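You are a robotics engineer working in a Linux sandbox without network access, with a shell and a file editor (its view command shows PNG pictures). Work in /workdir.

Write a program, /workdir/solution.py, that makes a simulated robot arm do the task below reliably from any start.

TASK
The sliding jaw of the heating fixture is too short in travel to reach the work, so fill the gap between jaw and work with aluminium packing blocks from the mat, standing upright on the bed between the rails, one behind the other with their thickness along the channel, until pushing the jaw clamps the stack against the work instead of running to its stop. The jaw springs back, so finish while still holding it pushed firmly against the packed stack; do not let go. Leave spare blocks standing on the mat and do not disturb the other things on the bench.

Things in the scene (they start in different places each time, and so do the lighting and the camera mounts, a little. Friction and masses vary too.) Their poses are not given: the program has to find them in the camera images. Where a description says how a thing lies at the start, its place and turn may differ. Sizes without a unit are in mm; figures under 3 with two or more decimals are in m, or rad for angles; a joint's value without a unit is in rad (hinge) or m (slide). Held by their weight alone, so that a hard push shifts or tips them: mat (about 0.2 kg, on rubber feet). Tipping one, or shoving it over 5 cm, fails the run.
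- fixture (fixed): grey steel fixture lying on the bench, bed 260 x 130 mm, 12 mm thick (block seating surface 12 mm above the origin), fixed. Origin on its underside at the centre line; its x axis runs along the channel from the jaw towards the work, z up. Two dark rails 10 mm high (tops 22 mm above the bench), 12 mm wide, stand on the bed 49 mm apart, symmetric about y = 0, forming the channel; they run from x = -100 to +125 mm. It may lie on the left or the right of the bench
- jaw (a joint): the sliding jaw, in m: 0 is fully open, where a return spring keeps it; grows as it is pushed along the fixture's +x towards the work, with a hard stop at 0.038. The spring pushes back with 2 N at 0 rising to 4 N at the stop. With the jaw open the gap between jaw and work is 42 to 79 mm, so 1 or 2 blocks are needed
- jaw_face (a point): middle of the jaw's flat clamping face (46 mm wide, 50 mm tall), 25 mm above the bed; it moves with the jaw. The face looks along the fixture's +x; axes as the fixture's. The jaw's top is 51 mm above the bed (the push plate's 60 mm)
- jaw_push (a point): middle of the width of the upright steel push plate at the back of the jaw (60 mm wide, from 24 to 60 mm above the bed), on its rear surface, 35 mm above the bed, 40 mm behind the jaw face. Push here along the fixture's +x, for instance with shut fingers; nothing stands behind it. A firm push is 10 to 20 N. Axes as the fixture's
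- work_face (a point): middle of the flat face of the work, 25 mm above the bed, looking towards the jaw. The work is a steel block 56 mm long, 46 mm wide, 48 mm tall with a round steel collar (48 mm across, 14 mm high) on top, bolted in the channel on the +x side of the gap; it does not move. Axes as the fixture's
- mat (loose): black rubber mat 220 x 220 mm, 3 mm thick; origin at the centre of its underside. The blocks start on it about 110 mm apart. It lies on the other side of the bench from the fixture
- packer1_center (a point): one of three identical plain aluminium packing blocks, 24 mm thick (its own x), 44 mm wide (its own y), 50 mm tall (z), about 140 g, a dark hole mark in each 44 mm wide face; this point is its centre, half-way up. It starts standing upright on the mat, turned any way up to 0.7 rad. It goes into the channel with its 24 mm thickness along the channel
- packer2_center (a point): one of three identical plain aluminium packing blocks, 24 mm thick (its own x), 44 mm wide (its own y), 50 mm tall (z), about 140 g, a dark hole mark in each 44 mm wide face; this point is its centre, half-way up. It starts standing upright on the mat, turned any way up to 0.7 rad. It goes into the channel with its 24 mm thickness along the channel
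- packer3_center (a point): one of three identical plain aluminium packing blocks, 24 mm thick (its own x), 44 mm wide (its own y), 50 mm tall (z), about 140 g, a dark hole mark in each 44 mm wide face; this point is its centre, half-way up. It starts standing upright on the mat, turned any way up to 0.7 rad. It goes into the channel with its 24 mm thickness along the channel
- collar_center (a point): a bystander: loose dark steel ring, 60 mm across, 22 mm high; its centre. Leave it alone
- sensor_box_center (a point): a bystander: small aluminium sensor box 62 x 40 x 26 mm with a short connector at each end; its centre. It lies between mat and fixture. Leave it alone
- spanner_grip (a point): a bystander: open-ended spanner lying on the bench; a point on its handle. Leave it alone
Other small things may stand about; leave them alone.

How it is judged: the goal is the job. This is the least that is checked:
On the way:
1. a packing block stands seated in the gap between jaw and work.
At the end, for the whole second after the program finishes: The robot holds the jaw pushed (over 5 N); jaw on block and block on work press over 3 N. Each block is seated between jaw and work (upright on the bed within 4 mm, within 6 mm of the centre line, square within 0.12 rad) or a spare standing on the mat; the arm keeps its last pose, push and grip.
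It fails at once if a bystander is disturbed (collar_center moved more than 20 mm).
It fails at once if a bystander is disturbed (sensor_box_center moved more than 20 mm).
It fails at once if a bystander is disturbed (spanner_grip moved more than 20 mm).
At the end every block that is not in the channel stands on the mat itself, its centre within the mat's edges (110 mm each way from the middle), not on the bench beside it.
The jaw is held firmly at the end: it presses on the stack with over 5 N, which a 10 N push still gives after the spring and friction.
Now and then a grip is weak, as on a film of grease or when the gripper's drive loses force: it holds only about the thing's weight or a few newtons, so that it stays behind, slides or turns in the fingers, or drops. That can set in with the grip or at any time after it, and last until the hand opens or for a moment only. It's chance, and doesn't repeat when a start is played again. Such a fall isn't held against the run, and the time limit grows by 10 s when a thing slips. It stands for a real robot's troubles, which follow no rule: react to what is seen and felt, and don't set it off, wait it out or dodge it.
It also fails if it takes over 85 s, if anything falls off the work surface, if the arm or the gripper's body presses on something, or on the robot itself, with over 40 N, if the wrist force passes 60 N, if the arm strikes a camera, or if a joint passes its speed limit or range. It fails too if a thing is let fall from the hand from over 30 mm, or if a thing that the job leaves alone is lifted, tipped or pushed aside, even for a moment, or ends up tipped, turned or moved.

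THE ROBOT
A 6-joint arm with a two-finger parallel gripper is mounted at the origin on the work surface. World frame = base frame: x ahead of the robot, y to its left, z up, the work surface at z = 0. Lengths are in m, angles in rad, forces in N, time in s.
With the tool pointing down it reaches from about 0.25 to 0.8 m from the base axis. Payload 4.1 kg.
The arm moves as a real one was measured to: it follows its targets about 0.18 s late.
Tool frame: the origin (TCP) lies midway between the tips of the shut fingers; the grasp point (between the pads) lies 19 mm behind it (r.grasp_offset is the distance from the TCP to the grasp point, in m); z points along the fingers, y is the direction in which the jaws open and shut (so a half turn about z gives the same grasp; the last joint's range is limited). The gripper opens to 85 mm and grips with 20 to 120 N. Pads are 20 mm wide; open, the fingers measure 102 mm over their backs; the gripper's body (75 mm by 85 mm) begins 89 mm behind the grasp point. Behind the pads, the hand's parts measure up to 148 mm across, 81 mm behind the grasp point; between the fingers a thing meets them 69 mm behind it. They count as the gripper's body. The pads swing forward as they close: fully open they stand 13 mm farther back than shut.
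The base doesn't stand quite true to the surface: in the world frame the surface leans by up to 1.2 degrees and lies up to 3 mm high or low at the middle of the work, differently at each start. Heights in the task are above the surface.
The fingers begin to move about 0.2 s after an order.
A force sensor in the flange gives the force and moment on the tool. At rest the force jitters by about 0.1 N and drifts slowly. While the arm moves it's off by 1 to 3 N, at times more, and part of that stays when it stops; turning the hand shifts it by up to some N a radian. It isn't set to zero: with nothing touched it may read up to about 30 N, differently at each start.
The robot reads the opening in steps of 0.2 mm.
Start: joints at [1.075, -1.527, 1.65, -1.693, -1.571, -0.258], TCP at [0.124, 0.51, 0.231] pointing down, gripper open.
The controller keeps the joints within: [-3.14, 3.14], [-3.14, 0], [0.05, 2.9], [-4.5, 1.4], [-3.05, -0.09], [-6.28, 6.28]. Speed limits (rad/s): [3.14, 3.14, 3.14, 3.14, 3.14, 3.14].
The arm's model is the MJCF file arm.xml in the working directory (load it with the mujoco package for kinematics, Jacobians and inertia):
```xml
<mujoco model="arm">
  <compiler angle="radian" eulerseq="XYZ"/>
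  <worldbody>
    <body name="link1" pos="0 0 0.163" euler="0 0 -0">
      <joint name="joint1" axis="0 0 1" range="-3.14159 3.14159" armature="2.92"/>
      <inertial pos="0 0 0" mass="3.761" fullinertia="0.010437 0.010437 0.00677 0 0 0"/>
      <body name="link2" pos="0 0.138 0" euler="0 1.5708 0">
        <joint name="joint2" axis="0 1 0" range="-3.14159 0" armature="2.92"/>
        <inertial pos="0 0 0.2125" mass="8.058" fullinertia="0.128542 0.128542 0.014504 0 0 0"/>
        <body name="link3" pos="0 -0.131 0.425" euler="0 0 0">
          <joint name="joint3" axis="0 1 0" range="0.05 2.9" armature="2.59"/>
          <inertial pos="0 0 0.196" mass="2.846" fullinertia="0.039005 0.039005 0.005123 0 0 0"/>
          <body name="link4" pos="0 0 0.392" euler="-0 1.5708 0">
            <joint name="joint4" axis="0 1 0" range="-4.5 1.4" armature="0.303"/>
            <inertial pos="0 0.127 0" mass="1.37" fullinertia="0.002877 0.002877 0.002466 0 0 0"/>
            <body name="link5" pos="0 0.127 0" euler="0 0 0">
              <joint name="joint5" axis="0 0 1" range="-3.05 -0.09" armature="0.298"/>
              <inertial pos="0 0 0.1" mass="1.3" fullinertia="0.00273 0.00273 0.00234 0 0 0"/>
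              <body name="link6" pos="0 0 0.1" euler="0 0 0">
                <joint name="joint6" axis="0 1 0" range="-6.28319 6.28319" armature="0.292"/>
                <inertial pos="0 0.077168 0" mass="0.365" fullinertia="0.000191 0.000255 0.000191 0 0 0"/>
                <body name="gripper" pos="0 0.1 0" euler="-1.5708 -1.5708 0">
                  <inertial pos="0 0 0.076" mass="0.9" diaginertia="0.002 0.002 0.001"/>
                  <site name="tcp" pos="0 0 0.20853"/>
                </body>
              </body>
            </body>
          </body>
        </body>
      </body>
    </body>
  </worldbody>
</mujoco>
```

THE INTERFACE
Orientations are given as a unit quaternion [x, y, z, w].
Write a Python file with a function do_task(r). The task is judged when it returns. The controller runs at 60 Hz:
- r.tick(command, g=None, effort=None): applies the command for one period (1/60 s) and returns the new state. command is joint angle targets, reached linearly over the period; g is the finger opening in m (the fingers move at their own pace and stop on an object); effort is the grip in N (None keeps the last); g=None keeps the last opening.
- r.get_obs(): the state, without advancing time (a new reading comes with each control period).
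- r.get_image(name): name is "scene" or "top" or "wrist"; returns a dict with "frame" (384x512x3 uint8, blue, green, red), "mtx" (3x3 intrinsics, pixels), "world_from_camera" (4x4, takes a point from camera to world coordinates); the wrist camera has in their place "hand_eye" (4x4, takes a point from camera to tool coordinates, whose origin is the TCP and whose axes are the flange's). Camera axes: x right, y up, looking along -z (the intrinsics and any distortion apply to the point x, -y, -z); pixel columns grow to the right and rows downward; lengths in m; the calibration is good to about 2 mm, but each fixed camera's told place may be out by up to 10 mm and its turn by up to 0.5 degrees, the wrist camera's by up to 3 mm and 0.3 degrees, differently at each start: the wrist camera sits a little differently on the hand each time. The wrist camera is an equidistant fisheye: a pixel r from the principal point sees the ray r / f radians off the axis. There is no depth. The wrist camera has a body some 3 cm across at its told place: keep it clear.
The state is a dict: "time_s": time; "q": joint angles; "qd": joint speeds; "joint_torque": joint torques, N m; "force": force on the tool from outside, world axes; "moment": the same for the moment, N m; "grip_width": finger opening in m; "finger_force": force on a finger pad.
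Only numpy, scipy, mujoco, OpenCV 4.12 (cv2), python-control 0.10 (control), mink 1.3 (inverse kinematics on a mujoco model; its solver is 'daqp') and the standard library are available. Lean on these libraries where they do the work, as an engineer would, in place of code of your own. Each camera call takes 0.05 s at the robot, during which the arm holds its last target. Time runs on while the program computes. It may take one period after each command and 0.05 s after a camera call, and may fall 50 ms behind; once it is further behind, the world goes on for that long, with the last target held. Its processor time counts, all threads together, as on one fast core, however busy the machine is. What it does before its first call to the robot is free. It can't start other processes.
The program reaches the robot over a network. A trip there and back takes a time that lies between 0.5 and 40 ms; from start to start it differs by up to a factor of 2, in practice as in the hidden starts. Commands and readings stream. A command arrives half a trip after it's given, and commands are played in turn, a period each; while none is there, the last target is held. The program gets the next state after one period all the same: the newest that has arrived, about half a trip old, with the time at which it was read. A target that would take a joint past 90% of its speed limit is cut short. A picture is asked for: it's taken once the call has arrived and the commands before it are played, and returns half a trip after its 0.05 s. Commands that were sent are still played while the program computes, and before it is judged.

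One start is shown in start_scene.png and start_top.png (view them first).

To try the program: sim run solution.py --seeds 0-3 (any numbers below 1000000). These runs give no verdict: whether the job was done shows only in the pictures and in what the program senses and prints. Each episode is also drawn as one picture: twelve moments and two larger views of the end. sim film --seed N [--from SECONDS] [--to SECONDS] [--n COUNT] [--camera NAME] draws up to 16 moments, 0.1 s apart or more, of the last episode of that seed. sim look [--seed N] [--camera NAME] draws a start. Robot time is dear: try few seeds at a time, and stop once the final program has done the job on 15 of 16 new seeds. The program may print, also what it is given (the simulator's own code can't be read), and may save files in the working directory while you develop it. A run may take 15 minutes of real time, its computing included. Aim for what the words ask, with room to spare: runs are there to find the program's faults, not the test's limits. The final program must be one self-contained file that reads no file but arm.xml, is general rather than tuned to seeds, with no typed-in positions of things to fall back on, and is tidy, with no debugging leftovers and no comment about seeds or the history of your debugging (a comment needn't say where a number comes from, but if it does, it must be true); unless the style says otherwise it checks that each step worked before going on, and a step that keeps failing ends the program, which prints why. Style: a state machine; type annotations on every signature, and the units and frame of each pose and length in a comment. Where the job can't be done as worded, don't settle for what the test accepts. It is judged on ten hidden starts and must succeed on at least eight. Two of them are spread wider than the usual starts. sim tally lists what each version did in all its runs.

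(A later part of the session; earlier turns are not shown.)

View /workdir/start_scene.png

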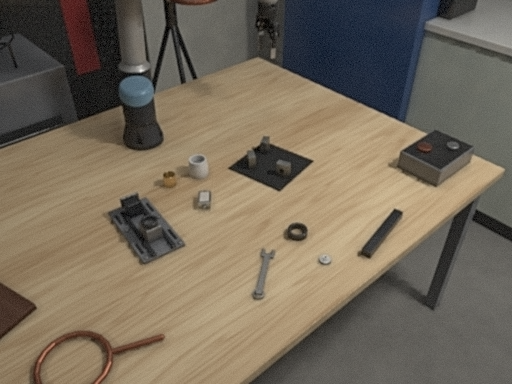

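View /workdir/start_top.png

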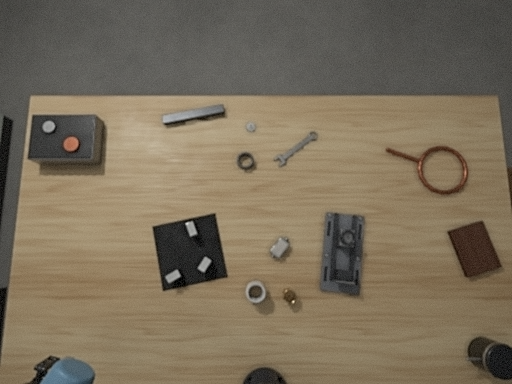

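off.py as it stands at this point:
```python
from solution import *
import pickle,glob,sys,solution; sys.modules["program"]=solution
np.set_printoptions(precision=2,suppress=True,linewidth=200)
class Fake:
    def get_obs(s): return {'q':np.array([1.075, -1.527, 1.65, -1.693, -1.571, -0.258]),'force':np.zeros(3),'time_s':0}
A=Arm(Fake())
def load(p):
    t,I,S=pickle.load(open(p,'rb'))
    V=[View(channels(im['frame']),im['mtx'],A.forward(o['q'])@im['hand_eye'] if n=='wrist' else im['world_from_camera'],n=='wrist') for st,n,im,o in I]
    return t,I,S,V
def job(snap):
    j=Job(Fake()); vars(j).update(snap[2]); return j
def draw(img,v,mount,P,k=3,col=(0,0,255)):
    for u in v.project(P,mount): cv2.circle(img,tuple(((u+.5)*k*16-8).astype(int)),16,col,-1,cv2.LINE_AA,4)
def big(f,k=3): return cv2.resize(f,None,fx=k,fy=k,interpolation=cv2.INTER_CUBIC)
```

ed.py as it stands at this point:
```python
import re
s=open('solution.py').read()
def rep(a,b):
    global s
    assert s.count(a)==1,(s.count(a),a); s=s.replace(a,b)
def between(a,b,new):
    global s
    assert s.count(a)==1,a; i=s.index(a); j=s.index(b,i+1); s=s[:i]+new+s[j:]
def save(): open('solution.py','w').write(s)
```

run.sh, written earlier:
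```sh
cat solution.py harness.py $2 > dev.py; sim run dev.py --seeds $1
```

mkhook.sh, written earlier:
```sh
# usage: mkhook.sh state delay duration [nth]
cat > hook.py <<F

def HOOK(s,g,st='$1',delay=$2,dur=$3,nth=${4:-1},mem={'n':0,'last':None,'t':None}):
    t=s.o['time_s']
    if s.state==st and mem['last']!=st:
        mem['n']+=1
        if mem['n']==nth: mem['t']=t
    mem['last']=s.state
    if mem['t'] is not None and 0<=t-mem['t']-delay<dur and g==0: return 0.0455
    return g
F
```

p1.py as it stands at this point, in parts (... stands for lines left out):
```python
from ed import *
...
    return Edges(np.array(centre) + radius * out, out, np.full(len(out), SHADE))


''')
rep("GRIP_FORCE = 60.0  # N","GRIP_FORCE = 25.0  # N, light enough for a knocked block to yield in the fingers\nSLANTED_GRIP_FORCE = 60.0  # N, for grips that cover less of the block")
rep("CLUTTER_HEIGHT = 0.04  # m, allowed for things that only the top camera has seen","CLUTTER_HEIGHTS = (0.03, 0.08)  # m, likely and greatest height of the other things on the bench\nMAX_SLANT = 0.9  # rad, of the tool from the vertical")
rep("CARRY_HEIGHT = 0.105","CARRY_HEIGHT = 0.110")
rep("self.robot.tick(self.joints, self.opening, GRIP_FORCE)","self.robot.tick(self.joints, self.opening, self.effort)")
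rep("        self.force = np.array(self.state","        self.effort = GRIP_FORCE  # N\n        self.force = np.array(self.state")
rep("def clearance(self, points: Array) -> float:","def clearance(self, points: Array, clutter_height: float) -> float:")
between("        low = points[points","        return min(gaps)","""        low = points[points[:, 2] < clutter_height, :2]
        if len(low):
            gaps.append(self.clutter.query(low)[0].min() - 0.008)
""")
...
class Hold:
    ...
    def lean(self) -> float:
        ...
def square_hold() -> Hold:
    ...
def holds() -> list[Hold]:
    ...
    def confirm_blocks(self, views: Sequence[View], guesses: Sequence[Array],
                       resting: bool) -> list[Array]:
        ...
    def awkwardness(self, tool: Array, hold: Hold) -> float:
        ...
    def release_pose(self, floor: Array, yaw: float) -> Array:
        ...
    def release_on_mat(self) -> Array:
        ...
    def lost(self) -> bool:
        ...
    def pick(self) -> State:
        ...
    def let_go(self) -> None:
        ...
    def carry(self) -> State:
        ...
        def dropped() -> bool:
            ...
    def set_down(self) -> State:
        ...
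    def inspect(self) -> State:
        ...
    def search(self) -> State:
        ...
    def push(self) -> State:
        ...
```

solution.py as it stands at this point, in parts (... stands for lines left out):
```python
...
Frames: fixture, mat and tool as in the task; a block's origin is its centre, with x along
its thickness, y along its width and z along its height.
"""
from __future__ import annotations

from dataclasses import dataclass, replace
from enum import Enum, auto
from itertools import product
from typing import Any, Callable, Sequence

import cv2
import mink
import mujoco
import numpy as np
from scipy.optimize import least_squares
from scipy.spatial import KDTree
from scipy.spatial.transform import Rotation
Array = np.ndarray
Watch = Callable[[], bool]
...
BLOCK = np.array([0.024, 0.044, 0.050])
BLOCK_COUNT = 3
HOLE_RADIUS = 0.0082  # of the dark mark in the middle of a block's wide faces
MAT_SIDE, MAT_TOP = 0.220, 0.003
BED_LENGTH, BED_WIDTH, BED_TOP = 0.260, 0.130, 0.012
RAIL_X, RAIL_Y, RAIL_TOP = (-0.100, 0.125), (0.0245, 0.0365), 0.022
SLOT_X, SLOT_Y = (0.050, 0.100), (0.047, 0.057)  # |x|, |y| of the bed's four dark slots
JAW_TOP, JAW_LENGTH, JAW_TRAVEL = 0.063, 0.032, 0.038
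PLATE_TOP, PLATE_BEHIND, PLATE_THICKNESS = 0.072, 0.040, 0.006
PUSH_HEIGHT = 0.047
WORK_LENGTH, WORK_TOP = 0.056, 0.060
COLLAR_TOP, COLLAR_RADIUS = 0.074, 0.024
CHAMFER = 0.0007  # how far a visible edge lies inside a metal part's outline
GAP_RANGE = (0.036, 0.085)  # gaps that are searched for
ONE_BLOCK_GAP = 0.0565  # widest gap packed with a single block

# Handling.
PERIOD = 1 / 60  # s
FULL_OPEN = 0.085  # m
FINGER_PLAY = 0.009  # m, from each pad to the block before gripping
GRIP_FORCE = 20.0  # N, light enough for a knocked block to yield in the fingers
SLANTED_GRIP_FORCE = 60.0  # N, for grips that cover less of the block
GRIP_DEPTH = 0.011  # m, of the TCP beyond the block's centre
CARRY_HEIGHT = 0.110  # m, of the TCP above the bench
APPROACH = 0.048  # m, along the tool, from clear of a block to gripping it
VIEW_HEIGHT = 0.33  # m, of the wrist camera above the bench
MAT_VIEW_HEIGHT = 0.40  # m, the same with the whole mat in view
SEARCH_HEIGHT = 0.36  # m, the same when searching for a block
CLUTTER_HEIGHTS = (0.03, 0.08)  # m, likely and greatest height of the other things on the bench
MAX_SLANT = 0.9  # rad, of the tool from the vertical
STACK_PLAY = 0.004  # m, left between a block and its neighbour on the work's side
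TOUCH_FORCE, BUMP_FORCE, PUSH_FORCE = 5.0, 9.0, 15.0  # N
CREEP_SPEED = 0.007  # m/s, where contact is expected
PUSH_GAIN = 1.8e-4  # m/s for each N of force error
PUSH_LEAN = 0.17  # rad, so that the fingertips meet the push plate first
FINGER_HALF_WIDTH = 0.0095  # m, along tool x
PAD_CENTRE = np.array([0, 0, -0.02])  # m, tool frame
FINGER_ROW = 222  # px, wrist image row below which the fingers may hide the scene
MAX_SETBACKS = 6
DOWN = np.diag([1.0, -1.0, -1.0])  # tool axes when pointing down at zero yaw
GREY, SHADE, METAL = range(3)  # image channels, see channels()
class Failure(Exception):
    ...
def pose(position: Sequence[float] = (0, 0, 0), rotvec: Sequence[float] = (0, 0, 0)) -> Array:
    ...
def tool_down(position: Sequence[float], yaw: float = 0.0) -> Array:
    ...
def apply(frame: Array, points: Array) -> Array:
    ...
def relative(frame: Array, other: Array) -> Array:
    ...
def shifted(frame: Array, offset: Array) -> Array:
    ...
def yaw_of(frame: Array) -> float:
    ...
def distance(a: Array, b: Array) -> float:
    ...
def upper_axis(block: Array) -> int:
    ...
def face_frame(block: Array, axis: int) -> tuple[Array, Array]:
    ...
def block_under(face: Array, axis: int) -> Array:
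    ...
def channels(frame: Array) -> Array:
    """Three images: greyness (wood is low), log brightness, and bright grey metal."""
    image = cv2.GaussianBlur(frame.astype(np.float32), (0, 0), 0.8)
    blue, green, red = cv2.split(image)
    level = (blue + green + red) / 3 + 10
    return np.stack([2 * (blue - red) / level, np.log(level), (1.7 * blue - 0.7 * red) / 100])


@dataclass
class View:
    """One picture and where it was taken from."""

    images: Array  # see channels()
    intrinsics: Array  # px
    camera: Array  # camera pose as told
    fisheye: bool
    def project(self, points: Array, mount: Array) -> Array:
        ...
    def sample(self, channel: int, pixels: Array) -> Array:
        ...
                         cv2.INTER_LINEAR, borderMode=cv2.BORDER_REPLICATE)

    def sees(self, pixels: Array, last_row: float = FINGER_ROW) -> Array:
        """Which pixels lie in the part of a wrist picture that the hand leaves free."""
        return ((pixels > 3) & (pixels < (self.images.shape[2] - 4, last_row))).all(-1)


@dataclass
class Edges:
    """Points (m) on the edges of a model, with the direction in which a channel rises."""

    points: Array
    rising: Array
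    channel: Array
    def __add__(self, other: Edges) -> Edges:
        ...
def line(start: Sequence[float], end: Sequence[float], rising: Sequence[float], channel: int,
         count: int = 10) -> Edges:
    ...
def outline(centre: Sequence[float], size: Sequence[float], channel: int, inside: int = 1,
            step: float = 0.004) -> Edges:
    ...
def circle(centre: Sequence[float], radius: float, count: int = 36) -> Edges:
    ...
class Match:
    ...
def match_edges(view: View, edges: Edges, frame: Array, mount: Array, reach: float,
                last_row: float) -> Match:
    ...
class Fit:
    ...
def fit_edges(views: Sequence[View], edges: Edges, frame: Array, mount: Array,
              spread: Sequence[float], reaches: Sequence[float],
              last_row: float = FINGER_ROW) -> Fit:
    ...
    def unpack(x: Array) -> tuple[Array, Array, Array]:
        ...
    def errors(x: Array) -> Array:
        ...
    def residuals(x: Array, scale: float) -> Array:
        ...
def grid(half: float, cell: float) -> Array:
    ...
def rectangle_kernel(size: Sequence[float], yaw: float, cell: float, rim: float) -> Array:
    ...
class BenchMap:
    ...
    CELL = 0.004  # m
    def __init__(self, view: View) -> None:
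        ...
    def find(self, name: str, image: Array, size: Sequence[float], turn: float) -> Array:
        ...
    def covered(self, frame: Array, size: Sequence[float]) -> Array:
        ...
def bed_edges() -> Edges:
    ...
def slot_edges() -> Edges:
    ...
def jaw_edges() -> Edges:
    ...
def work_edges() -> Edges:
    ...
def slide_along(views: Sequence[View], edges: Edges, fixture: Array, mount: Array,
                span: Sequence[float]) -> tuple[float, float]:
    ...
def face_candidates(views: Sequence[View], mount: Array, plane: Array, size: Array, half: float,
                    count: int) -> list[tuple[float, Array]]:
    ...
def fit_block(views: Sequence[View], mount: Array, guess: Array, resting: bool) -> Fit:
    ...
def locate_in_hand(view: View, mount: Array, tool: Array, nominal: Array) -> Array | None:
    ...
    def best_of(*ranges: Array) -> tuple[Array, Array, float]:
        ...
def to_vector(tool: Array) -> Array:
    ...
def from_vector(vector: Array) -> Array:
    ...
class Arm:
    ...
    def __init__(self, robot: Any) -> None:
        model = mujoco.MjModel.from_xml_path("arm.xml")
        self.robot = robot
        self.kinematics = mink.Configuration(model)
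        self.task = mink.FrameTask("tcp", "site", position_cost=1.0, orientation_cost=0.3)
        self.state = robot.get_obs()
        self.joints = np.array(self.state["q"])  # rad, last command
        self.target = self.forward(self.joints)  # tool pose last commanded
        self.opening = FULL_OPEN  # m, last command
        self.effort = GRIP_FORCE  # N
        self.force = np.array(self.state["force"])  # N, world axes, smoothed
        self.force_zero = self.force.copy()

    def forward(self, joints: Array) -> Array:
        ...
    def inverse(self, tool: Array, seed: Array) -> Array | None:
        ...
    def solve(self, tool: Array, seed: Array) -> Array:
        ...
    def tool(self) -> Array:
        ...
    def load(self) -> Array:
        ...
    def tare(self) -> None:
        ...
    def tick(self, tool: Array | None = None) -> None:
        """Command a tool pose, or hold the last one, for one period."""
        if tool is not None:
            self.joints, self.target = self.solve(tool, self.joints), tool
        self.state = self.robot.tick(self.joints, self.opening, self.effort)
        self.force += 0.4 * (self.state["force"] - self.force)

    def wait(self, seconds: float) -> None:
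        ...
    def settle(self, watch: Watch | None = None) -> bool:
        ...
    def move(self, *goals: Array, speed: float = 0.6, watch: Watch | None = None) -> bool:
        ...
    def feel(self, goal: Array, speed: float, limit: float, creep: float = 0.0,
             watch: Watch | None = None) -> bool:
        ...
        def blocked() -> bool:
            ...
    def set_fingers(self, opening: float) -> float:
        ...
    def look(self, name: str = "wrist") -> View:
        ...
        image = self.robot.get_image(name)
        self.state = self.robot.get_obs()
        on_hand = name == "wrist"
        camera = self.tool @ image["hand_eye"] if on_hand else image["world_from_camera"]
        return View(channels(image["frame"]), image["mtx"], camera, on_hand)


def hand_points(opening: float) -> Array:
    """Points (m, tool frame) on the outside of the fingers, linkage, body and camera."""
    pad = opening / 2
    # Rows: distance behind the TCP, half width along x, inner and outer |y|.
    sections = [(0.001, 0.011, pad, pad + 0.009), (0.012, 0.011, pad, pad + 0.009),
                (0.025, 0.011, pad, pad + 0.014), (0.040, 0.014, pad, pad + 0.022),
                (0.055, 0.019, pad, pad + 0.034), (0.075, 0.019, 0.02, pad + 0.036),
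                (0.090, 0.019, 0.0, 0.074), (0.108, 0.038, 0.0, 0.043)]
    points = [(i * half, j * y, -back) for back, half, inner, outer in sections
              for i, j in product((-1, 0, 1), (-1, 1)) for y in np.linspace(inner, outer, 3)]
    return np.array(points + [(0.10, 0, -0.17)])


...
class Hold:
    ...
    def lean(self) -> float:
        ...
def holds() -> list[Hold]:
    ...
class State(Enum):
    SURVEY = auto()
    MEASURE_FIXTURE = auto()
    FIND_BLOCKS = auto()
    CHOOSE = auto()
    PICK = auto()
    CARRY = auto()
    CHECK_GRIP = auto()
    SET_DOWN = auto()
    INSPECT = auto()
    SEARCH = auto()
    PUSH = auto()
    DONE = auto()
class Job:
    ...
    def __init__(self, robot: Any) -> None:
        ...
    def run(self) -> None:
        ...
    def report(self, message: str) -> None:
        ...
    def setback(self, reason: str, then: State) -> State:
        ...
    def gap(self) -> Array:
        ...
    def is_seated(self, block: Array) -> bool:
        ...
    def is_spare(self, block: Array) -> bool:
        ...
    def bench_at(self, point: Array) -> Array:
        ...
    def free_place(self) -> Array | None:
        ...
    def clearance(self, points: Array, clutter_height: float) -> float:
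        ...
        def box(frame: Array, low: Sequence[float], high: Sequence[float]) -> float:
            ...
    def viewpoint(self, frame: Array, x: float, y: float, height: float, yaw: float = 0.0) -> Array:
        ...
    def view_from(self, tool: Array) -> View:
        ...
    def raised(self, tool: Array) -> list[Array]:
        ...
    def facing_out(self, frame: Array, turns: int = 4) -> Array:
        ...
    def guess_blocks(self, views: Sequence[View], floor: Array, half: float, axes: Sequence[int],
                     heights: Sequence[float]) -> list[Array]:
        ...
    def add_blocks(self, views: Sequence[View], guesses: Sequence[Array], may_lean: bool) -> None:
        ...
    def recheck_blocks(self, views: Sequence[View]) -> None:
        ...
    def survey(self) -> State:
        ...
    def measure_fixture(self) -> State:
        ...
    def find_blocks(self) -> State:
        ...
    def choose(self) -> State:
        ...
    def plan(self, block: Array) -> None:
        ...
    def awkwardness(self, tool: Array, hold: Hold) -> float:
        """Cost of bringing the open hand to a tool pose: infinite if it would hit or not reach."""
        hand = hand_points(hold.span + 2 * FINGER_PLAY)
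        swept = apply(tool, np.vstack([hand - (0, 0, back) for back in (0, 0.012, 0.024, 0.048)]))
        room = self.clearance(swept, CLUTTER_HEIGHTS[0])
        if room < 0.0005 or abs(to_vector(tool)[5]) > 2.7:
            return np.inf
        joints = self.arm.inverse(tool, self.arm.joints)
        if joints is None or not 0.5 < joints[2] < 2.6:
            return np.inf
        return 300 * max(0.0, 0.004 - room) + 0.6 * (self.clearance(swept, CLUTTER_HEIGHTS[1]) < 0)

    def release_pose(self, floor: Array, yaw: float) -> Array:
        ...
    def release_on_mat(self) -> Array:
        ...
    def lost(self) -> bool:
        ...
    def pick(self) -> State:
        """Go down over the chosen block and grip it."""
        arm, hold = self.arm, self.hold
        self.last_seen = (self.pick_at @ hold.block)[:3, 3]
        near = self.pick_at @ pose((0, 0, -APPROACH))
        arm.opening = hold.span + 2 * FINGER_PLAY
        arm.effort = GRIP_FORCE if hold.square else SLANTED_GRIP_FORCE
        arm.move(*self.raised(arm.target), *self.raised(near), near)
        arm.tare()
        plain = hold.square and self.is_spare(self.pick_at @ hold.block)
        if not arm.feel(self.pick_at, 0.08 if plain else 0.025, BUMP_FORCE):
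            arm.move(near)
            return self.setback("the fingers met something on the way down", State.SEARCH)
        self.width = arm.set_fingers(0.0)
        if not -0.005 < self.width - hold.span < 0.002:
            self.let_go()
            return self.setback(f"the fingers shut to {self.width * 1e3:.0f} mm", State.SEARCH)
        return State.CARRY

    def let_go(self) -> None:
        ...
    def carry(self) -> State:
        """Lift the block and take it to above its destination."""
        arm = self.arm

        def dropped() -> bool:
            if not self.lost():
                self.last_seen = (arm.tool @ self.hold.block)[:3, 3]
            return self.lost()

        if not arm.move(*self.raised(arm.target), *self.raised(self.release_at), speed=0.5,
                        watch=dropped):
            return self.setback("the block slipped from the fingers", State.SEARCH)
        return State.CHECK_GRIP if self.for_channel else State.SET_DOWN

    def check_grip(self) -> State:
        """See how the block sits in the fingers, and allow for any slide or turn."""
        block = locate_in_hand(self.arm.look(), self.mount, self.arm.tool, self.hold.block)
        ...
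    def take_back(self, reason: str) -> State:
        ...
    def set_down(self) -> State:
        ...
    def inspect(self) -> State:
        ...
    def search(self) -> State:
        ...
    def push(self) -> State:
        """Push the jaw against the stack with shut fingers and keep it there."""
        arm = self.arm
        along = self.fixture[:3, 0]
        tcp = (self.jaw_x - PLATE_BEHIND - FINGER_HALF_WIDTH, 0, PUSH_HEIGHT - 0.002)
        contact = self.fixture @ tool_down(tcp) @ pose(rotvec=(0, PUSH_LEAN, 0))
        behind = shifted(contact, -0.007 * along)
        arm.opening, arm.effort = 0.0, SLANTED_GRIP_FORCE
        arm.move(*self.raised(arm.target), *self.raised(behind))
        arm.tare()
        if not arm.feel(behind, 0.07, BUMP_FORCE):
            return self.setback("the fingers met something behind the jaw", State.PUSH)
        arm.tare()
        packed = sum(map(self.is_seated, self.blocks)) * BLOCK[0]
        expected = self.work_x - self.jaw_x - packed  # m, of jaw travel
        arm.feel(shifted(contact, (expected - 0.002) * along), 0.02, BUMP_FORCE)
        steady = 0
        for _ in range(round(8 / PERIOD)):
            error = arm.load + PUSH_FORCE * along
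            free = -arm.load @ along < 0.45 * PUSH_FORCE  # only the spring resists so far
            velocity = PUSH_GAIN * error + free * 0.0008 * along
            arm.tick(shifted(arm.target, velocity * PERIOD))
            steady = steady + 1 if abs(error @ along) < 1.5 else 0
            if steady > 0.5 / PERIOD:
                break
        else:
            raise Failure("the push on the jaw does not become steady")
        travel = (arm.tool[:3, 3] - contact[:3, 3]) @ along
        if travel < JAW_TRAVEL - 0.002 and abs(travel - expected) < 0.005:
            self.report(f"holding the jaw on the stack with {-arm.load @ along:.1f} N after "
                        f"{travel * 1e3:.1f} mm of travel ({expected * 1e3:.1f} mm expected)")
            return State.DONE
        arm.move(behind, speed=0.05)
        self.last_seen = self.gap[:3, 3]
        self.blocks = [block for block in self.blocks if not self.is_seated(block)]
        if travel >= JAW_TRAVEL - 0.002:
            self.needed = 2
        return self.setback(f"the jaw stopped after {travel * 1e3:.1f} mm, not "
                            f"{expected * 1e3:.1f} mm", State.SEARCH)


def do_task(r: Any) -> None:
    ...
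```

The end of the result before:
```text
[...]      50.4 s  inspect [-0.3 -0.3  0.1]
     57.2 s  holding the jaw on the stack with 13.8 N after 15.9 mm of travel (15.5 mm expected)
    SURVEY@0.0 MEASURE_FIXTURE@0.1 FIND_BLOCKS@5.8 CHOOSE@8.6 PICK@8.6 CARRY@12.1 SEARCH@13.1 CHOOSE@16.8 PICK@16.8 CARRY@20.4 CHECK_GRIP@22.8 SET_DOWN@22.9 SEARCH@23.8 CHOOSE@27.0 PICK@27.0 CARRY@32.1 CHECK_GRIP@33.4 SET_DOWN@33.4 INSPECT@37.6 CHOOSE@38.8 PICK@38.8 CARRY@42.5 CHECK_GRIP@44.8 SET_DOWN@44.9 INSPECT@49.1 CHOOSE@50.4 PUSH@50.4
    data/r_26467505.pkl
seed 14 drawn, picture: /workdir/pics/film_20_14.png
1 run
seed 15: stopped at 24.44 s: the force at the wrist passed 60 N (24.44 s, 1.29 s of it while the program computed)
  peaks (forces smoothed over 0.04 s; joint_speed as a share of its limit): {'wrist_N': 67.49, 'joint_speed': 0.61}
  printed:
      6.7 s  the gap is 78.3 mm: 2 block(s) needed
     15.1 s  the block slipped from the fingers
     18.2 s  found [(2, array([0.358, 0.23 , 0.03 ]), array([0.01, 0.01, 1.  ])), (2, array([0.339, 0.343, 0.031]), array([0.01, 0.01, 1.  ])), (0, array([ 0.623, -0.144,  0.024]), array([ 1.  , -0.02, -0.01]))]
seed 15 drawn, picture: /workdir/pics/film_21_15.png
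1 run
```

```bash
cd /workdir; ls -t data | head -3; sim film --seed 15 --from 21 --to 24.4 --n 8 --camera wrist; cat > t8.py <<'E'
from off import *
def show(p,t0,t1,step=4):
    t,I,S,V=load(p); F0=None
    for x in [x for x in t if t0<x[3]['time_s']<t1][::step]:
        o=x[3]; F0=o['force'] if F0 is None else F0; T=A.forward(o['q'])
        print(x[0],round(o['time_s'],2),T[:3,3]*1e3,T[:3,2],o['force']-F0,round(o['grip_width']*1e3,1),round(o['finger_force'],1))
    for sn in S:
        if sn[0]=='PICK': h=sn[2]['hold']; print(h.span,h.square,h.rest_axis,round(h.lean,2),h.block[:3,3]*1e3)
show(sys.argv[1],float(sys.argv[2]),float(sys.argv[3]))
E
python t8.py data/r_26248975.pkl 22 24; python t8.py data/r_26467505.pkl 11.5 13.2;  python t8.py data/r_26394234.pkl 22.3 23.8
```

```text
r_26467505.pkl
r_26394234.pkl
r_26322144.pkl
picture: /workdir/pics/part_0_15.png
PICK 22.02 [360.31 274.3   11.89] [-0.46 -0.54 -0.7 ] [0. 0. 0.] 61.9 0.0
PICK 22.08 [359.55 273.4   10.73] [-0.46 -0.54 -0.7 ] [ 0.6  -0.34  0.26] 61.9 0.0
PICK 22.15 [358.83 272.57   9.65] [-0.46 -0.54 -0.7 ] [ 0.8  -0.79  0.34] 61.9 0.0
PICK 22.22 [358.33 271.95   8.85] [-0.46 -0.54 -0.7 ] [ 0.46 -0.69  0.14] 61.9 0.0
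PICK 22.28 [357.94 271.52   8.3 ] [-0.46 -0.54 -0.7 ] [ 0.21 -0.27 -0.46] 61.9 0.0
PICK 22.35 [357.74 271.29   8.01] [-0.46 -0.54 -0.7 ] [ 0.59 -0.07  0.12] 61.9 0.0
PICK 22.42 [357.66 271.18   7.87] [-0.46 -0.54 -0.7 ] [ 0.74 -0.39  0.18] 61.9 0.0
PICK 22.48 [357.61 271.13   7.79] [-0.46 -0.54 -0.7 ] [ 0.86 -0.13 -0.  ] 61.9 0.0
PICK 22.55 [357.59 271.1    7.76] [-0.46 -0.54 -0.7 ] [ 0.84 -0.22  0.21] 61.9 0.0
PICK 22.62 [357.58 271.09   7.73] [-0.46 -0.54 -0.7 ] [ 0.7  -0.31  0.2 ] 61.9 0.0
PICK 22.68 [357.57 271.08   7.72] [-0.46 -0.54 -0.7 ] [ 0.87 -0.25  0.33] 61.9 0.0
PICK 22.75 [357.57 271.08   7.72] [-0.46 -0.54 -0.7 ] [ 0.95 -0.25 -0.07] 54.8 0.0
PICK 22.82 [357.57 271.08   7.72] [-0.46 -0.54 -0.7 ] [ 0.53 -0.6  -0.03] 44.8 0.0
PICK 22.88 [357.64 271.08   8.02] [-0.46 -0.54 -0.7 ] [ 0.68 -0.21  5.76] 40.4 61.6
PICK 22.95 [357.62 271.07   8.03] [-0.46 -0.54 -0.7 ] [0.93 0.11 5.91] 40.4 61.7
CARRY 23.02 [357.66 271.05   8.02] [-0.46 -0.54 -0.7 ] [-0.    0.25  3.53] 40.4 61.6
CARRY 23.08 [357.6  271.1    7.97] [-0.46 -0.54 -0.7 ] [ 0.56 -0.25  3.47] 40.4 61.7
CARRY 23.15 [357.48 271.07   8.65] [-0.46 -0.54 -0.7 ] [ 0.63 -0.89 -1.73] 42.2 30.9
CARRY 23.22 [357.28 271.05  12.49] [-0.46 -0.54 -0.7 ] [-0.62 -1.3  -3.56] 42.2 29.3
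CARRY 23.28 [357.2  271.15  21.69] [-0.46 -0.54 -0.7 ] [ 0.91 -0.85 -4.9 ] 42.2 24.4
CARRY 23.35 [357.35 271.47  36.31] [-0.46 -0.54 -0.7 ] [ 0.6   0.77 -0.49] 36.7 0.0
CARRY 23.42 [357.6  271.92  54.19] [-0.46 -0.54 -0.7 ] [ 0.26  0.25 -0.52] 20.6 0.0
CARRY 23.48 [357.78 272.35  71.71] [-0.46 -0.54 -0.7 ] [0.42 0.53 0.63] 4.4 0.0
CARRY 23.55 [357.81 272.67  85.35] [-0.46 -0.54 -0.7 ] [1.07 0.14 0.57] 0.0 0.0
CARRY 23.62 [357.68 272.9   94.02] [-0.46 -0.54 -0.71] [-0.33  0.15  0.63] 0.0 0.0
CARRY 23.68 [357.56 273.06  98.84] [-0.46 -0.54 -0.71] [-0.34 -0.84  0.54] 0.0 0.0
CARRY 23.75 [357.46 273.14 101.32] [-0.46 -0.54 -0.71] [ 0.23 -0.09 -0.22] 0.0 0.0
CARRY 23.82 [357.39 273.19 102.56] [-0.46 -0.54 -0.71] [-0.33 -0.53 -0.49] 0.0 0.0
CARRY 23.88 [357.35 273.21 103.17] [-0.46 -0.54 -0.71] [-0.48 -0.93 -0.41] 0.0 0.0
CARRY 23.95 [357.34 273.23 103.46] [-0.46 -0.54 -0.71] [-0.13 -0.52 -0.75] 0.0 0.0
0.044 True 2 -0.0 [  0.  -0. -11.]
0.044 False 2 0.79 [ 0.  0. -0.]
0.044 False 2 0.79 [ 0.  0. -0.]
0.044 True 2 -0.0 [  0.  -0. -11.]
0.044 True 2 -0.0 [  0.  -0. -11.]
PICK 11.51 [ 564.62 -254.87   19.55] [ 0.01 -0.01 -1.  ] [0. 0. 0.] 61.9 0.0
PICK 11.57 [ 564.64 -254.87   19.42] [ 0.01 -0.01 -1.  ] [ 0.52 -0.08  0.18] 61.9 0.0
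PICK 11.64 [ 564.65 -254.89   19.35] [ 0.01 -0.01 -1.  ] [ 0.37  0.14 -0.17] 61.9 0.0
PICK 11.71 [ 564.65 -254.88   19.32] [ 0.01 -0.01 -1.  ] [0.17 0.04 0.07] 61.9 0.0
PICK 11.78 [ 564.65 -254.89   19.31] [ 0.01 -0.01 -1.  ] [ 0.42 -0.49 -0.1 ] 61.9 0.0
PICK 11.84 [ 564.66 -254.89   19.3 ] [ 0.01 -0.01 -1.  ] [ 0.12 -0.03 -0.4 ] 56.1 0.0
PICK 11.91 [ 564.65 -254.89   19.28] [ 0.01 -0.01 -1.  ] [ 0.52  0.   -0.29] 46.2 0.0
PICK 11.97 [ 564.79 -254.94   19.5 ] [ 0.01 -0.01 -1.  ] [0.48 0.62 1.01] 43.2 21.3
PICK 12.04 [ 564.79 -254.93   19.49] [ 0.01 -0.01 -1.  ] [0.31 0.71 1.38] 43.2 21.3
CARRY 12.11 [ 564.79 -254.94   19.49] [ 0.01 -0.01 -1.  ] [ 0.49 -0.41  0.38] 43.2 21.1
CARRY 12.18 [ 564.77 -254.94   19.51] [ 0.01 -0.01 -1.  ] [ 0.68 -0.08 -1.06] 43.4 18.0
CARRY 12.24 [ 564.5  -254.81   20.35] [ 0.01 -0.01 -1.  ] [ 0.06  1.02 -2.27] 43.8 6.3
CARRY 12.31 [ 564.27 -254.7    24.74] [ 0.01 -0.   -1.  ] [-0.13  0.34 -2.39] 43.8 5.7
CARRY 12.38 [ 564.18 -254.66   34.57] [ 0.01 -0.   -1.  ] [-0.16  1.18 -2.9 ] 43.8 4.5
CARRY 12.44 [ 564.31 -254.7    49.63] [ 0.01 -0.   -1.  ] [ 0.28  0.81 -2.07] 43.6 3.3
CARRY 12.51 [ 564.54 -254.88   67.44] [ 0.01 -0.01 -1.  ] [ 1.28 -1.46 -0.24] 32.2 0.0
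CARRY 12.57 [ 564.7  -254.76   84.2 ] [ 0.01 -0.01 -1.  ] [ 0.93 -0.13  0.23] 16.0 0.0
CARRY 12.64 [ 564.64 -254.07   96.66] [ 0.01 -0.01 -1.  ] [-0.36  0.32  1.91] 1.2 0.0
CARRY 12.71 [ 564.47 -252.55  104.02] [ 0.01 -0.01 -1.  ] [0.6  0.2  0.73] 0.0 0.0
CARRY 12.78 [ 564.3  -250.73  107.83] [ 0.01 -0.01 -1.  ] [0.34 1.44 0.51] 0.0 0.0
CARRY 12.84 [ 564.21 -249.23  109.71] [ 0.01 -0.01 -1.  ] [-0.15  0.74 -0.09] 0.0 0.0
CARRY 12.91 [ 564.15 -248.35  110.63] [ 0.01 -0.01 -1.  ] [-0.33  1.   -0.13] 0.0 0.0
CARRY 12.97 [ 564.12 -247.88  111.07] [ 0.01 -0.01 -1.  ] [-0.22  0.76 -0.19] 0.0 0.0
CARRY 13.04 [ 564.11 -247.65  111.28] [ 0.01 -0.01 -1.  ] [-0.44  0.83 -0.58] 0.0 0.0
CARRY 13.11 [ 564.11 -247.53  111.38] [ 0.01 -0.01 -1.  ] [-0.12  0.75 -0.49] 0.0 0.0
SEARCH 13.18 [ 564.09 -247.47  111.43] [ 0.01 -0.01 -1.  ] [-0.51  0.72 -0.52] 0.0 0.0
0.044 True 2 -0.0 [  0.  -0. -11.]
0.044 True 2 -0.0 [  0.  -0. -11.]
0.044 True 2 -0.0 [  0.  -0. -11.]
0.044 True 2 -0.0 [  0.  -0. -11.]
PICK 22.31 [447.35 149.18  22.32] [-0.1   0.7  -0.71] [0. 0. 0.] 61.9 0.0
PICK 22.38 [447.19 150.34  21.14] [-0.1   0.7  -0.71] [ 0.69 -0.26  0.63] 61.9 0.0
PICK 22.44 [447.02 151.5   19.95] [-0.1   0.7  -0.71] [0.28 0.05 0.11] 61.9 0.0
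PICK 22.51 [446.84 152.6   18.84] [-0.1   0.7  -0.71] [-0.4 -0.1  0.5] 61.9 0.0
PICK 22.57 [446.69 153.5   17.92] [-0.1   0.7  -0.71] [-0.44  0.45 -0.2 ] 61.9 0.0
PICK 22.64 [446.59 154.11  17.31] [-0.1   0.7  -0.71] [-0.43 -0.22 -1.08] 61.9 0.0
PICK 22.71 [446.55 154.44  16.97] [-0.1   0.7  -0.71] [ 0.35 -0.06 -1.17] 61.9 0.0
PICK 22.77 [446.53 154.61  16.8 ] [-0.1   0.7  -0.71] [ 0.74  0.09 -0.68] 61.9 0.0
PICK 22.84 [446.54 154.69  16.72] [-0.1   0.7  -0.71] [ 0.61  0.06 -0.65] 61.9 0.0
PICK 22.91 [446.53 154.73  16.67] [-0.1   0.7  -0.71] [ 0.64 -0.05 -0.69] 61.9 0.0
PICK 22.98 [446.53 154.76  16.65] [-0.1   0.7  -0.71] [ 0.49  0.21 -0.52] 61.9 0.0
PICK 23.04 [446.54 154.76  16.64] [-0.1   0.7  -0.71] [ 0.64  0.16 -0.66] 61.9 0.0
PICK 23.11 [446.53 154.77  16.64] [-0.1   0.7  -0.71] [ 0.62  0.16 -0.61] 59.6 0.0
PICK 23.18 [446.53 154.77  16.63] [-0.1   0.7  -0.71] [ 0.3   0.21 -0.73] 49.9 0.0
PICK 23.24 [446.78 154.82  16.91] [-0.1   0.7  -0.71] [-2.85 -4.54 21.09] 40.6 52.3
PICK 23.31 [446.91 154.83  17.11] [-0.1   0.7  -0.71] [-0.98 -1.72 10.31] 40.1 60.7
PICK 23.38 [446.91 154.83  17.11] [-0.1   0.7  -0.71] [-0.79 -1.46  9.94] 40.1 60.7
CARRY 23.44 [446.91 154.83  17.11] [-0.1   0.7  -0.71] [-0.67 -1.84  9.96] 40.1 60.7
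CARRY 23.51 [446.86 154.84  17.17] [-0.1   0.7  -0.71] [0.94 0.57 4.21] 40.1 60.3
CARRY 23.57 [446.44 154.75  18.14] [-0.1   0.7  -0.71] [-0.01 -0.54 -3.92] 40.1 60.6
CARRY 23.64 [446.25 154.79  23.12] [-0.1   0.7  -0.71] [ 0.52  0.25 -4.56] 40.1 60.6
CARRY 23.71 [446.48 154.72  33.71] [-0.1   0.7  -0.71] [ 0.67 -0.3  -4.62] 40.1 60.6
CARRY 23.77 [447.05 154.53  49.4 ] [-0.1   0.7  -0.71] [ 0.61 -0.97 -4.15] 40.1 60.6
0.044 True 2 -0.0 [  0.  -0. -11.]
0.044 False 2 0.79 [-0. -0.  0.]
0.044 True 2 -0.0 [  0.  -0. -11.]
0.044 True 2 -0.0 [  0.  -0. -11.]
```

View /workdir/pics/part_0_15.png

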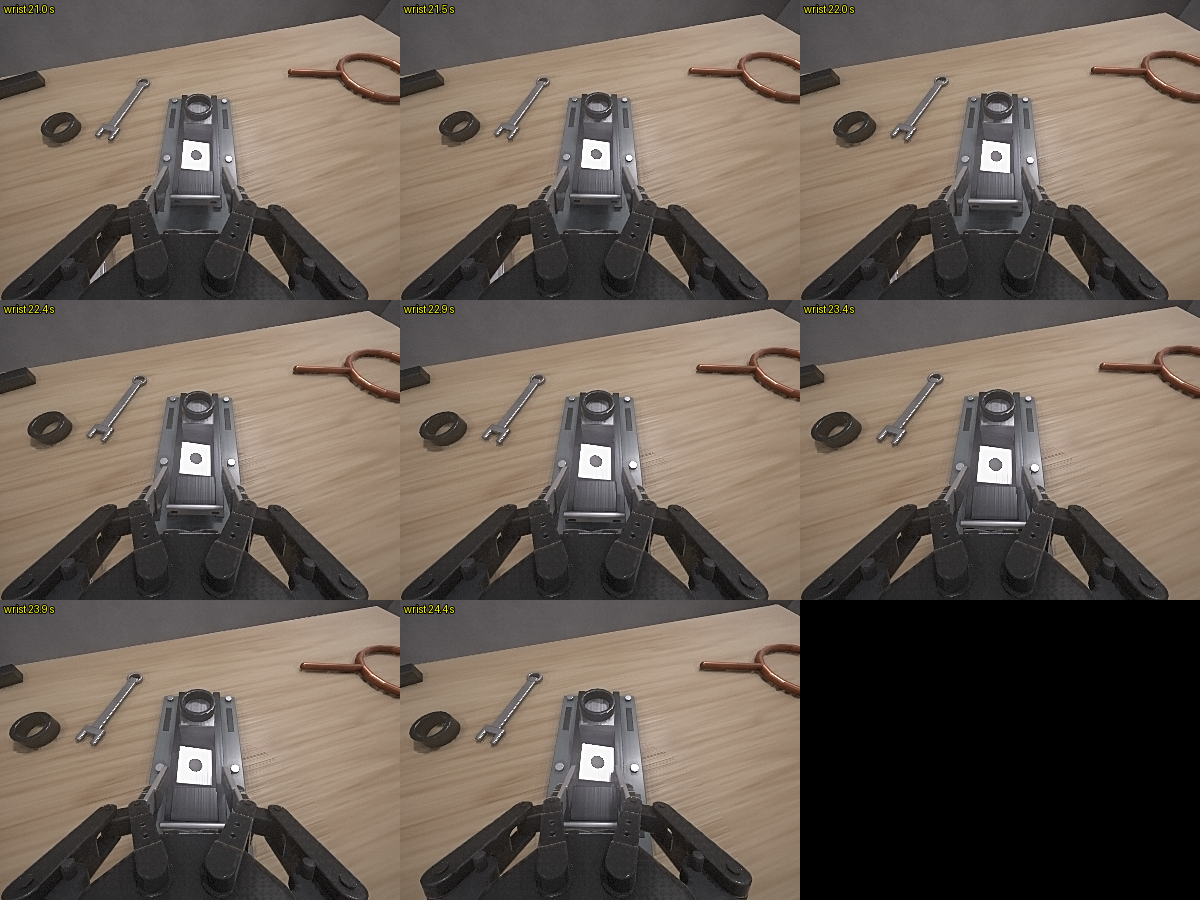

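```bash
cd /workdir; cat > p7.py <<'E'
from ed import *
between("    points = [(i * half, j * y, -back)","@dataclass\nclass Hold",'''    backs = np.arange(0.001, 0.11, 0.006)
    profile = [np.interp(backs, *np.array(sections)[:, [0, column]].T) for column in (1, 2, 3)]
    points = [(i * half, j * y, -back) for back, half, inner, outer in zip(backs, *profile)
              for i, j in product((-1, 0, 1), (-1, 1)) for y in np.linspace(inner, outer, 3)]
    return np.array(points + [(0.10, 0, -0.17)])


''')
rep("def hand_points(","@cache\ndef hand_points(")
rep("from itertools","from functools import cache\nfrom itertools")
rep("""        swept = apply(tool, np.vstack([hand - (0, 0, back) for back in (0, 0.012, 0.024, 0.048)]))
""","""        approach = [hand - (0, 0, back) for back in (0, APPROACH / 2, APPROACH)]
        swept = apply(tool, np.vstack([hand_points(hold.span)] + approach))
""")
rep('"""Cost of bringing the open hand to a tool pose: infinite if it would hit or not reach."""','"""Cost of gripping or letting go at a tool pose: infinite if it would hit or not reach."""')
rep("\nSLANTED_GRIP_FORCE = 60.0  # N, for grips that cover less of the block","")
rep("self.opening, self.effort)","self.opening, GRIP_FORCE)")
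rep("        self.effort = GRIP_FORCE  # N\n","")
rep("        arm.effort = GRIP_FORCE if hold.square else SLANTED_GRIP_FORCE\n","")
rep("arm.opening, arm.effort = 0.0, SLANTED_GRIP_FORCE","arm.opening = 0.0")
rep("""        if not arm.move(*self.raised(arm.target), *self.raised(self.release_at), speed=0.5,
                        watch=dropped):
""","""        path = self.raised(arm.target) + self.raised(self.release_at)
        if not self.for_channel:
            path.append(shifted(self.release_at, (0, 0, 0.04)))
        if not arm.move(*path, speed=0.5, watch=dropped):
""")
rep("-0.005 < self.width - hold.span < 0.002","abs(self.width - hold.span) < 0.003")
rep("if not abs(self.width - hold.span) < 0.003","if abs(self.width - hold.span) > 0.003")
save()
E
python p7.py; sh mkhook.sh CARRY 1.6 0.08; sh run.sh 15-17 hook.py; sh mkhook.sh CARRY 1.9 0.04 2; sh run.sh 12,13 hook.py
```

```text
seed 15: ran (45.61 s, 0.57 s of it while the program computed)
  peaks (forces smoothed over 0.04 s; joint_speed as a share of its limit): {'wrist_N': 14.73, 'joint_speed': 0.59}
  printed:
      6.7 s  the gap is 78.3 mm: 2 block(s) needed
     15.6 s  grip [  0.1  -0.  -28.5] -0.01
     15.6 s  the block has moved in the fingers
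     19.9 s  touch -3.2 load [ 0.3 -0.2  2.2]
     22.6 s  inspect [ 0.9 -1.8  0. ]
     29.0 s  grip [-0.  -0.  -6.7] 0.00
     29.0 s  the block has moved in the fingers
     33.8 s  touch -3.2 load [-0.  -0.3  2.5]
     36.5 s  inspect [ 0.4 -0.5  0.1]
     44.3 s  holding the jaw on the stack with 14.2 N after 30.7 mm of travel (30.3 mm expected)
    SURVEY@0.0 MEASURE_FIXTURE@0.1 FIND_BLOCKS@6.7 CHOOSE@9.8 PICK@9.8 CARRY@13.2 CHECK_GRIP@15.5 SET_DOWN@16.4 INSPECT@21.4 CHOOSE@22.6 PICK@22.6 CARRY@26.4 CHECK_GRIP@28.9 SET_DOWN@29.4 INSPECT@35.2 CHOOSE@36.5 PUSH@36.5
    data/r_26600554.pkl
seed 16: ran (41.92 s, 0.5 s of it while the program computed)
  peaks (forces smoothed over 0.04 s; joint_speed as a share of its limit): {'wrist_N': 15.89, 'joint_speed': 0.61}
  printed:
      5.8 s  the gap is 72.8 mm: 2 block(s) needed
     15.1 s  grip [ -1.1   0.  -22.5] 0.01
     15.1 s  the block has moved in the fingers
     18.9 s  touch 2.1 load [-0.3  0.1  3.4]
     21.6 s  inspect [ 0.9 -0.5  0.2]
     27.7 s  grip [-0.1 -0.   0.2] 0.01
     30.5 s  touch -0.9 load [-0.3 -0.2  3.1]
     33.3 s  inspect [-0.1 -0.5  0.2]
     40.6 s  holding the jaw on the stack with 13.7 N after 24.7 mm of travel (24.8 mm expected)
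    SURVEY@0.0 MEASURE_FIXTURE@0.1 FIND_BLOCKS@5.8 CHOOSE@8.6 PICK@8.6 CARRY@12.8 CHECK_GRIP@15.0 SET_DOWN@15.8 INSPECT@20.3 CHOOSE@21.6 PICK@21.6 CARRY@25.3 CHECK_GRIP@27.7 SET_DOWN@27.7 INSPECT@32.0 CHOOSE@33.3 PUSH@33.3
    data/r_26600110.pkl
seed 17: ran (30.84 s, 0.44 s of it while the program computed)
  peaks (forces smoothed over 0.04 s; joint_speed as a share of its limit): {'wrist_N': 13.87, 'joint_speed': 0.59}
  printed:
      6.8 s  the gap is 43.8 mm: 1 block(s) needed
     15.7 s  grip [  0.1  -0.  -22.5] -0.01
     15.7 s  the block has moved in the fingers
     19.9 s  touch -1.3 load [-0.1 -0.8  1.9]
     22.6 s  inspect [-0.5 -1.3  0.2]
     29.5 s  holding the jaw on the stack with 14.1 N after 19.9 mm of travel (19.8 mm expected)
    SURVEY@0.0 MEASURE_FIXTURE@0.1 FIND_BLOCKS@6.8 CHOOSE@9.8 PICK@9.8 CARRY@13.2 CHECK_GRIP@15.6 SET_DOWN@16.4 INSPECT@21.4 CHOOSE@22.6 PUSH@22.6
    data/r_26586887.pkl
seed 15 drawn, picture: /workdir/pics/film_24_15.png
seed 16 drawn, picture: /workdir/pics/film_24_16.png
seed 17 drawn, picture: /workdir/pics/film_24_17.png
3 run
seed 12: ran (42.9 s, 0.57 s of it while the program computed)
  peaks (forces smoothed over 0.04 s; joint_speed as a share of its limit): {'wrist_N': 13.7, 'joint_speed': 0.63}
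  printed:
      5.6 s  the gap is 74.5 mm: 2 block(s) needed
     14.9 s  grip [ 0.8 -0.   0.2] -0.01
     17.7 s  touch -0.4 load [-0.1 -0.   2.1]
     20.4 s  inspect [ 0.5 -0.7  0.3]
     26.8 s  grip [  0.2  -0.  -14.3] -0.02
     26.8 s  the block has moved in the fingers
     31.3 s  touch -0.2 load [0.  0.5 2.6]
     33.9 s  inspect [-0.  -0.7  0.2]
     41.6 s  holding the jaw on the stack with 14.1 N after 26.9 mm of travel (26.5 mm expected)
    SURVEY@0.0 MEASURE_FIXTURE@0.1 FIND_BLOCKS@5.6 CHOOSE@9.4 PICK@9.4 CARRY@12.5 CHECK_GRIP@14.9 SET_DOWN@14.9 INSPECT@19.1 CHOOSE@20.4 PICK@20.4 CARRY@24.3 CHECK_GRIP@26.8 SET_DOWN@27.6 INSPECT@32.7 CHOOSE@33.9 PUSH@33.9
    data/r_26648008.pkl
seed 13: ran (43.4 s, 0.57 s of it while the program computed)
  peaks (forces smoothed over 0.04 s; joint_speed as a share of its limit): {'wrist_N': 14.49, 'joint_speed': 0.64}
  printed:
      5.4 s  the gap is 79.5 mm: 2 block(s) needed
     14.9 s  grip [-0.1 -0.   0. ] 0.01
     17.6 s  touch -0.2 load [-0.1  1.7  3.1]
     20.3 s  inspect [-0.2 -0.6  0.1]
     27.0 s  grip [-0.2 -0.  -6. ] -0.01
     27.0 s  the block has moved in the fingers
     31.7 s  touch -0.0 load [ 0.4 -0.6  2.1]
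     34.4 s  inspect [ 0.2 -0.5  0.1]
     42.1 s  holding the jaw on the stack with 13.8 N after 31.7 mm of travel (31.5 mm expected)
    SURVEY@0.0 MEASURE_FIXTURE@0.1 FIND_BLOCKS@5.4 CHOOSE@9.2 PICK@9.2 CARRY@12.5 CHECK_GRIP@14.8 SET_DOWN@14.9 INSPECT@19.1 CHOOSE@20.3 PICK@20.3 CARRY@24.3 CHECK_GRIP@26.9 SET_DOWN@27.7 INSPECT@33.2 CHOOSE@34.4 PUSH@34.4
    data/r_26653146.pkl
seed 12 drawn, picture: /workdir/pics/film_26_12.png
seed 13 drawn, picture: /workdir/pics/film_26_13.png
2 run
```

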